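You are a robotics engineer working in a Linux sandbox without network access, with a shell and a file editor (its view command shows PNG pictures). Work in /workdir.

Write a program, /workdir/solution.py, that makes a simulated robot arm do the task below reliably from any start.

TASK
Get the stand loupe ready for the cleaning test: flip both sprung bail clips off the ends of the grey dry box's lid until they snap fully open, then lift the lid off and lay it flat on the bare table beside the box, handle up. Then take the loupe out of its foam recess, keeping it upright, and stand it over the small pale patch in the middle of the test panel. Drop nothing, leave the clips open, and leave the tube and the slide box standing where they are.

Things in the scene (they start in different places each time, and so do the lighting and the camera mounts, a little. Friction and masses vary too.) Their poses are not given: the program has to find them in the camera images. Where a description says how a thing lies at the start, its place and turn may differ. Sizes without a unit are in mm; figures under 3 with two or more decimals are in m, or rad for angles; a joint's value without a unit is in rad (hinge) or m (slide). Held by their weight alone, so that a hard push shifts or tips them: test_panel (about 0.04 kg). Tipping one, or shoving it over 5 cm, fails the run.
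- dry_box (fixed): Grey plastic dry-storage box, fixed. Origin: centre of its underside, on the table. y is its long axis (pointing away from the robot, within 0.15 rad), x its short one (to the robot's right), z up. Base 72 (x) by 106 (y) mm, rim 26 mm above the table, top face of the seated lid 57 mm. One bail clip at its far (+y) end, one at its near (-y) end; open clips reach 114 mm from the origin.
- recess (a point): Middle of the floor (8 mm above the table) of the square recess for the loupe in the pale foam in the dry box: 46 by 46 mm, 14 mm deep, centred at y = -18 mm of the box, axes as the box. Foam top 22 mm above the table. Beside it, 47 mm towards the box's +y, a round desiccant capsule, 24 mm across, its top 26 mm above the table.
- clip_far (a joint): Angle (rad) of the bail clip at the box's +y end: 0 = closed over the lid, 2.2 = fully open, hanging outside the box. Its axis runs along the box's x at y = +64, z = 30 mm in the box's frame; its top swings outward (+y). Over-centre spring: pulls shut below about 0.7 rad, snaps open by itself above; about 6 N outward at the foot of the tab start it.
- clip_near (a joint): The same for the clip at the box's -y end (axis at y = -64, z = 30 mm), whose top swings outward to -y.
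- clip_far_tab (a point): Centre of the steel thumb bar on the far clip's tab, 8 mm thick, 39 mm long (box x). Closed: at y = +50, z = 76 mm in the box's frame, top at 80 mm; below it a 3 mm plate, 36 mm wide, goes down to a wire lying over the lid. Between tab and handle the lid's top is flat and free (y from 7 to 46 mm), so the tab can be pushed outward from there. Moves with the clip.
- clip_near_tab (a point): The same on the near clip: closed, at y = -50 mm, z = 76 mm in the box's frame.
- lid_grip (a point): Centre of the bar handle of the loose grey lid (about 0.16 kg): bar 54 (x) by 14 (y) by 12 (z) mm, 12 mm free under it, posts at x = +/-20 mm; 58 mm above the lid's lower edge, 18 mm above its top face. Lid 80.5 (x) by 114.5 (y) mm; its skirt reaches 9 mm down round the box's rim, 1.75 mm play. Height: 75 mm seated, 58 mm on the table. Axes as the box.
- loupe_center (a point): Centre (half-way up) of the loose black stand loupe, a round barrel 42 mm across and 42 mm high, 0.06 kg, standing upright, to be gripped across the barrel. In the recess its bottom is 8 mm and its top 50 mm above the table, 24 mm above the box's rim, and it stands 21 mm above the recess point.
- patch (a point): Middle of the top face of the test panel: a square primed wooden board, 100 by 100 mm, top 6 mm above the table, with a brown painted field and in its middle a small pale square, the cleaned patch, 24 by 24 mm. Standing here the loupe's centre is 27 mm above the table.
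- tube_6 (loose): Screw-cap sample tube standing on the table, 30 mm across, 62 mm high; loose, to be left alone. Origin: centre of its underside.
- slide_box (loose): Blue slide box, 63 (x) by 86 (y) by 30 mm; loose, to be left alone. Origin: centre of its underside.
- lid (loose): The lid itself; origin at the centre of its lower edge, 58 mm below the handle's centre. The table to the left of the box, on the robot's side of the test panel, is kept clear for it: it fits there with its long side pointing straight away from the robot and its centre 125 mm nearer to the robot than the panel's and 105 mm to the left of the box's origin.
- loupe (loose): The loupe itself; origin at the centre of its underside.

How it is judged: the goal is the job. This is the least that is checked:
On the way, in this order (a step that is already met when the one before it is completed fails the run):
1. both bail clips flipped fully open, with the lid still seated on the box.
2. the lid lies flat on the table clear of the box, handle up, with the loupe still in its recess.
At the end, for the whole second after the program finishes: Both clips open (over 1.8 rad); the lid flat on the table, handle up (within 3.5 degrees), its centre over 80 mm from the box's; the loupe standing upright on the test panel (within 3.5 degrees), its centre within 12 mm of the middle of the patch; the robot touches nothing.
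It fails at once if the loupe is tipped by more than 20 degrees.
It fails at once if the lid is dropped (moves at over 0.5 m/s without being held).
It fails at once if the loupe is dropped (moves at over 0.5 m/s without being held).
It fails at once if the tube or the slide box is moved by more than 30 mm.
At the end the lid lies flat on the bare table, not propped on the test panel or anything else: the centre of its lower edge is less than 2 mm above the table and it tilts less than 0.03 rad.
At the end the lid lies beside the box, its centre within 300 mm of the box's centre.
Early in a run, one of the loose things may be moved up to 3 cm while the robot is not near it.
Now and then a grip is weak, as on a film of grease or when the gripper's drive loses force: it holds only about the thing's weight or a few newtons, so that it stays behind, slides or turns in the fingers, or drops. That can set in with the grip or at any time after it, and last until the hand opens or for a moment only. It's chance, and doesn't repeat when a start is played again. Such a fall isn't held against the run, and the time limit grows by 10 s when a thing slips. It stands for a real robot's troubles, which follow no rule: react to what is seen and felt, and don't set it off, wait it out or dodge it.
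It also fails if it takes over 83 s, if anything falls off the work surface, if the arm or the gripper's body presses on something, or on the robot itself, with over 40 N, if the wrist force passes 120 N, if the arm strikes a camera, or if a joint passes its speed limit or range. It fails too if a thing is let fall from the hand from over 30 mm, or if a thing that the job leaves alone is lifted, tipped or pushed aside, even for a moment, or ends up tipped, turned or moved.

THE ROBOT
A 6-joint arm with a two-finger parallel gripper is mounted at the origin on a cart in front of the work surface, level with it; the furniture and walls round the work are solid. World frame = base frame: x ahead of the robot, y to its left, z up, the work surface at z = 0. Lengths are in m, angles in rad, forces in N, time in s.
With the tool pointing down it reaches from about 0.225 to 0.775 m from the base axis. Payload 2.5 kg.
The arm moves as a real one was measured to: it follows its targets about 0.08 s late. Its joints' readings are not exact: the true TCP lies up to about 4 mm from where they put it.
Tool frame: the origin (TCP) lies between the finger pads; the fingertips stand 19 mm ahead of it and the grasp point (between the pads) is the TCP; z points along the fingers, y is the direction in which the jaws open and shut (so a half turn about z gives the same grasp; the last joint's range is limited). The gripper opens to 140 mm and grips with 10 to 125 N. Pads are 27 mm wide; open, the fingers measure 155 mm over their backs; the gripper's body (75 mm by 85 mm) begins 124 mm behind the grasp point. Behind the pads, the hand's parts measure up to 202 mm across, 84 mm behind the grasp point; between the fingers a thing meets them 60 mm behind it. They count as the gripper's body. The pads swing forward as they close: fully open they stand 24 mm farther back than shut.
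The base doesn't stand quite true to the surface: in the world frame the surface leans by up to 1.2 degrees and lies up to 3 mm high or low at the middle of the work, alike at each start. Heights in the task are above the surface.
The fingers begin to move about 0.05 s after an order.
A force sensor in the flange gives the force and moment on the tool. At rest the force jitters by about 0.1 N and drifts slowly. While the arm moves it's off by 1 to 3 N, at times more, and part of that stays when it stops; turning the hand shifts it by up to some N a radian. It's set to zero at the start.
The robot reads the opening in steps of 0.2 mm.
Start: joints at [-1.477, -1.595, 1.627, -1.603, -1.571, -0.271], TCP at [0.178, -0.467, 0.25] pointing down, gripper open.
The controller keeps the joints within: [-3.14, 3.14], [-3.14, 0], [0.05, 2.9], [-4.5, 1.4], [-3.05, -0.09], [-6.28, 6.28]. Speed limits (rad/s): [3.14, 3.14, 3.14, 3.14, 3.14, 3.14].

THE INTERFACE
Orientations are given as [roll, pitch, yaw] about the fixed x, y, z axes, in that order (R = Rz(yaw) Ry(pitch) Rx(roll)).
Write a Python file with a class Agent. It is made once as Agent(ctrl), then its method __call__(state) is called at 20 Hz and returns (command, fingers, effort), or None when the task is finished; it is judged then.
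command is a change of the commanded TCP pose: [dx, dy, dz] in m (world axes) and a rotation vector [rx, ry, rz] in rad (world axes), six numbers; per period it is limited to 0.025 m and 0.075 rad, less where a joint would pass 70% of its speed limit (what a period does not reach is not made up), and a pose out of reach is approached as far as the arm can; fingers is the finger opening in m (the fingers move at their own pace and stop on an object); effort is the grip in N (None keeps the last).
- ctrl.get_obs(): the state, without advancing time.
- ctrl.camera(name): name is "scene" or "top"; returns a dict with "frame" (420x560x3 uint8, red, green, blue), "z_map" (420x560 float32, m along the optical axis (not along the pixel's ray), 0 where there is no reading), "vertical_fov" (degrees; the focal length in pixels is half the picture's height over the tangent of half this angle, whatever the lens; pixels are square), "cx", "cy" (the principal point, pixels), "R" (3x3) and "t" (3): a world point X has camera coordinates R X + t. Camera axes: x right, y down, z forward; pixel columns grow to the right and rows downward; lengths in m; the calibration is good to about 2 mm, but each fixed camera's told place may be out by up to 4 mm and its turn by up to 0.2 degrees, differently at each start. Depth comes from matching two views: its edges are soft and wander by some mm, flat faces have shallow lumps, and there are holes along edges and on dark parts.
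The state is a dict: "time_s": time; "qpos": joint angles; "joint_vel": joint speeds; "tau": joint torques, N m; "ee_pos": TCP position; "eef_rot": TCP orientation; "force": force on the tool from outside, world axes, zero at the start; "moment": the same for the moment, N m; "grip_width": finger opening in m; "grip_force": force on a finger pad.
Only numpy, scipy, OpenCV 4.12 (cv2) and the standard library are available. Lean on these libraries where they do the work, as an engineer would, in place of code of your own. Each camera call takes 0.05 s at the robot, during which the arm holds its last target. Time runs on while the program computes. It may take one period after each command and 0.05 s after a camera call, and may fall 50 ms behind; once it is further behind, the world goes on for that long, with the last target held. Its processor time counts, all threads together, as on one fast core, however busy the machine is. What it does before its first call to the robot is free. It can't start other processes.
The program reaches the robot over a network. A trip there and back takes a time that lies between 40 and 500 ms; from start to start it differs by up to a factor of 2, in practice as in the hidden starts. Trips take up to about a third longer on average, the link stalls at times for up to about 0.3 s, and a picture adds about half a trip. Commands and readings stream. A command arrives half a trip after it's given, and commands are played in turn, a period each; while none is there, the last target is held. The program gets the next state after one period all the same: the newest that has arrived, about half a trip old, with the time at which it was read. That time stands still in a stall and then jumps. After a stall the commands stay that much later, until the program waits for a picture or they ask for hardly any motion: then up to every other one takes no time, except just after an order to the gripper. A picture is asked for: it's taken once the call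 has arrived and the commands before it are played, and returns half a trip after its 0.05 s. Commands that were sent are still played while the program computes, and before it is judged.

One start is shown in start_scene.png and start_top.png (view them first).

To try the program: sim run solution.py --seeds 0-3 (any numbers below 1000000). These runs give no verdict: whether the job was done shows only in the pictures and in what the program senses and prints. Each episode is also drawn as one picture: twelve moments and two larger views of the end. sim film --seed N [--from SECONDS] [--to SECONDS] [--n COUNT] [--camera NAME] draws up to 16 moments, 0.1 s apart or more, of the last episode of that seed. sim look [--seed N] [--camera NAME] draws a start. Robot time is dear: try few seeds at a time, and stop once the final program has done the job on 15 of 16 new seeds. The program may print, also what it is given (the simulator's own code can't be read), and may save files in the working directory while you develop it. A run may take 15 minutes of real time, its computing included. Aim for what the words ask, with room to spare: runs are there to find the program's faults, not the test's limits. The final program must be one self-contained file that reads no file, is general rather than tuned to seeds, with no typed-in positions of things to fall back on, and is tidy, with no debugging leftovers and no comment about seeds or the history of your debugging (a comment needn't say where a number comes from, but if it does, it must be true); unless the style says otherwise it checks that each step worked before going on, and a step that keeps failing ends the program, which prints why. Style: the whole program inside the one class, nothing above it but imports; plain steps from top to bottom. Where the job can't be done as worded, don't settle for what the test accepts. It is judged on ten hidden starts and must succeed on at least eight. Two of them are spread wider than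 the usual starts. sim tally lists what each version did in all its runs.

View /workdir/start_scene.png

View /workdir/start_top.png

```bash
cd /workdir; ls -la; sim --help; sim run --help; sim look --help; sim film --help; nproc; python3 -c "import numpy,scipy,cv2;print(numpy.__version__,scipy.__version__)"; python3 -c "import matplotlib"
```

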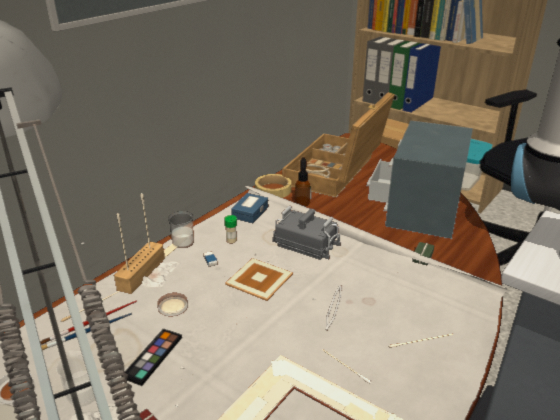

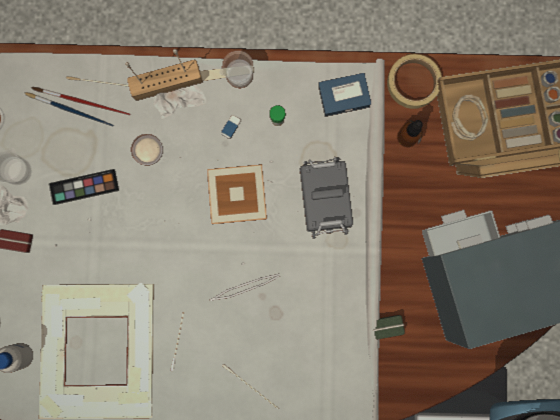

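```text
total 636
drwxr-xr-x  3 agent agent   4096 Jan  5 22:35 .
drwxr-xr-x 23 root  root    4096 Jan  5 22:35 ..
drwxr-xr-x  2 agent agent   4096 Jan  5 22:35 pics
-rw-r--r--  1 agent agent 330464 Jan  1  1970 start_scene.png
-rw-r--r--  1 agent agent 307111 Jan  1  1970 start_top.png
usage: sim [-h] {run,look,film,tally} ...

positional arguments:
  {run,look,film,tally}

options:
  -h, --help            show this help message and exit
usage: sim run [-h] [--seeds SEEDS] [--film] program

positional arguments:
  program

options:
  -h, --help     show this help message and exit
  --seeds SEEDS
  --film
usage: sim look [-h] [--seed SEED] [--camera CAMERA]

options:
  -h, --help       show this help message and exit
  --seed SEED
  --camera CAMERA
usage: sim film [-h] [--seed SEED] [--from START] [--to STOP] [--n N]
                [--camera CAMERA]

options:
  -h, --help       show this help message and exit
  --seed SEED
  --from START
  --to STOP
  --n N
  --camera CAMERA
4
2.3.5 1.16.1
Traceback (most recent call last):
  File "<string>", line 1, in <module>
    import matplotlib
ModuleNotFoundError: No module named 'matplotlib'
```

```bash
cd /workdir; mkdir -p data; cat > snap.py <<'E'
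import numpy as np, pickle, glob
class Agent:
    def __init__(s,c): s.c=c
    def __call__(s,st):
        d={'st':st}
        for n in ('top','scene'):
            d[n]=[]
            for i in range(2):
                d[n].append(s.c.camera(n)); print(s.c.get_obs()['time_s'])
        k=len(glob.glob('/workdir/data/s*.pkl'))
        import os
        f='data/s_%d.pkl'%int(abs(d['top'][0]['t'][0])*1e6)
        pickle.dump(d,open(f,'wb')); print(f,st)
        return None
E
time sim run snap.py --seeds 0-5; ls data pics
```

```text
seed 0: ran (1.79 s)
  peaks (forces smoothed over 0.04 s; joint_speed as a share of its limit): {'wrist_N': 0.03, 'joint_speed': 0.0}
  printed:
    0.0917
    0.225
    0.35
    0.4667
    data/s_397496.pkl {'time_s': 0.0, 'qpos': array([-1.477308, -1.5945  ,  1.627212, -1.6035  , -1.5708  , -0.271308]), 'joint_vel': array([ 1.26500583e-03, -5.41216248e-04, -3.04047990e-03, -2.14140581e-04,
           -2.06672646e-03,  5.93619884e-05]), 'tau': array([ 4.52608509e-01, -2.27489564e+01, -2.36925709e+01, -2.69190683e+00,
            3.15063287e-02,  2.12783786e-02]), 'ee_pos': array([ 0.17838276, -0.4671018 ,  0.25019296]), 'eef_rot': array([ 3.14159135e+00,  9.00659955e-06, -1.20600000e+00]), 'force': array([0., 0., 0.]), 'moment': array([-4.76335004e-05, -6.70218568e-04,  4.05422182e-04]), 'grip_force': 0.0, 'grip_width': 0.14007}
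seed 1: ran (1.92 s)
  peaks (forces smoothed over 0.04 s; joint_speed as a share of its limit): {'wrist_N': 0.03, 'joint_speed': 0.0}
  printed:
    0.1167
    0.275
    0.4333
    0.5833
    data/s_389945.pkl {'time_s': 0.0, 'qpos': array([-1.477296, -1.5945  ,  1.6272  , -1.6035  , -1.5708  , -0.271296]), 'joint_vel': array([-0.00024789,  0.00052527, -0.00271781,  0.00060534,  0.00214318,
            0.00196829]), 'tau': array([  0.46410836, -22.81849596, -23.66632428,  -2.68403139,
             0.09010701,   0.04944987]), 'ee_pos': array([ 0.17838874, -0.4671037 ,  0.25019886]), 'eef_rot': array([ 3.14158813e+00, -2.55450898e-06, -1.20600000e+00]), 'force': array([0., 0., 0.]), 'moment': array([0.00776821, 0.00517851, 0.00292715]), 'grip_force': 0.0, 'grip_width': 0.14007}
seed 2: ran (1.77 s)
  peaks (forces smoothed over 0.04 s; joint_speed as a share of its limit): {'wrist_N': 0.03, 'joint_speed': 0.0}
  printed:
    0.0917
    0.2167
    0.3333
    0.45
    data/s_403225.pkl {'time_s': 0.0, 'qpos': array([-1.477296, -1.5945  ,  1.6272  , -1.6035  , -1.5708  , -0.271296]), 'joint_vel': array([-0.00052071, -0.00084066,  0.00054164,  0.00148574,  0.00108311,
           -0.00154932]), 'tau': array([  0.45279902, -22.8652412 , -23.69464334,  -2.69296401,
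             0.03631823,  -0.0381335 ]), 'ee_pos': array([ 0.17838874, -0.4671037 ,  0.25019886]), 'eef_rot': array([ 3.14158813e+00, -2.55450898e-06, -1.20600000e+00]), 'force': array([0., 0., 0.]), 'moment': array([-0.00011925,  0.00112855,  0.00085103]), 'grip_force': 0.0, 'grip_width': 0.14007}
seed 3: ran (1.92 s)
  peaks (forces smoothed over 0.04 s; joint_speed as a share of its limit): {'wrist_N': 0.03, 'joint_speed': 0.0}
  printed:
    0.1167
    0.2833
    0.4417
    0.5917
    data/s_395693.pkl {'time_s': 0.0, 'qpos': array([-1.477296, -1.5945  ,  1.6272  , -1.6035  , -1.570788, -0.271296]), 'joint_vel': array([-0.000881  ,  0.00123271, -0.00061017,  0.00192124, -0.00067472,
           -0.00103555]), 'tau': array([ 4.08414272e-01, -2.29437779e+01, -2.37065904e+01, -2.63346903e+00,
            6.13427439e-02, -7.53872430e-03]), 'ee_pos': array([ 0.17839263, -0.46710333,  0.25019886]), 'eef_rot': array([-3.14158562e+00, -5.77027209e-06, -1.20600000e+00]), 'force': array([0., 0., 0.]), 'moment': array([-0.00611548,  0.00095785,  0.00466199]), 'grip_force': 0.0, 'grip_width': 0.14007}
seed 4: ran (1.97 s)
  peaks (forces smoothed over 0.04 s; joint_speed as a share of its limit): {'wrist_N': 0.03, 'joint_speed': 0.0}
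  printed:
    0.125
    0.2917
    0.4583
    0.6333
    data/s_394493.pkl {'time_s': 0.0, 'qpos': array([-1.477296, -1.5945  ,  1.6272  , -1.6035  , -1.5708  , -0.271296]), 'joint_vel': array([-6.81137131e-05,  6.57670499e-04, -1.47187260e-03, -2.80161348e-04,
           -1.25228927e-03,  5.79772081e-04]), 'tau': array([ 4.43550694e-01, -2.29063871e+01, -2.37068279e+01, -2.67193413e+00,
           -1.11075900e-02, -2.89533186e-02]), 'ee_pos': array([ 0.17838874, -0.4671037 ,  0.25019886]), 'eef_rot': array([ 3.14158813e+00, -2.55450898e-06, -1.20600000e+00]), 'force': array([0., 0., 0.]), 'moment': array([ 0.00108484, -0.00202901,  0.00949477]), 'grip_force': 0.0, 'grip_width': 0.14007}
seed 5: ran (1.83 s)
  peaks (forces smoothed over 0.04 s; joint_speed as a share of its limit): {'wrist_N': 0.03, 'joint_speed': 0.0}
  printed:
    0.1083
    0.2417
    0.375
    0.5083
    data/s_394380.pkl {'time_s': 0.0, 'qpos': array([-1.477296, -1.5945  ,  1.6272  , -1.6035  , -1.5708  , -0.271308]), 'joint_vel': array([ 7.65474853e-04,  2.44853006e-03, -1.91618798e-03, -1.25626990e-03,
            4.31745305e-04,  2.49637819e-05]), 'tau': array([  0.44879617, -23.00358092, -23.759944  ,  -2.64749193,
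            -0.0253407 ,   0.02475514]), 'ee_pos': array([ 0.17838874, -0.4671037 ,  0.25019886]), 'eef_rot': array([ 3.14158813e+00, -2.55445470e-06, -1.20598800e+00]), 'force': array([0., 0., 0.]), 'moment': array([-0.00913768, -0.00321382, -0.00077957]), 'grip_force': 0.0, 'grip_width': 0.14007}
6 run
data:
s_389945.pkl
s_394380.pkl
s_394493.pkl
s_395693.pkl
s_397496.pkl
s_403225.pkl

pics:

real	0m9.054s
user	0m0.014s
sys	0m0.005s
```

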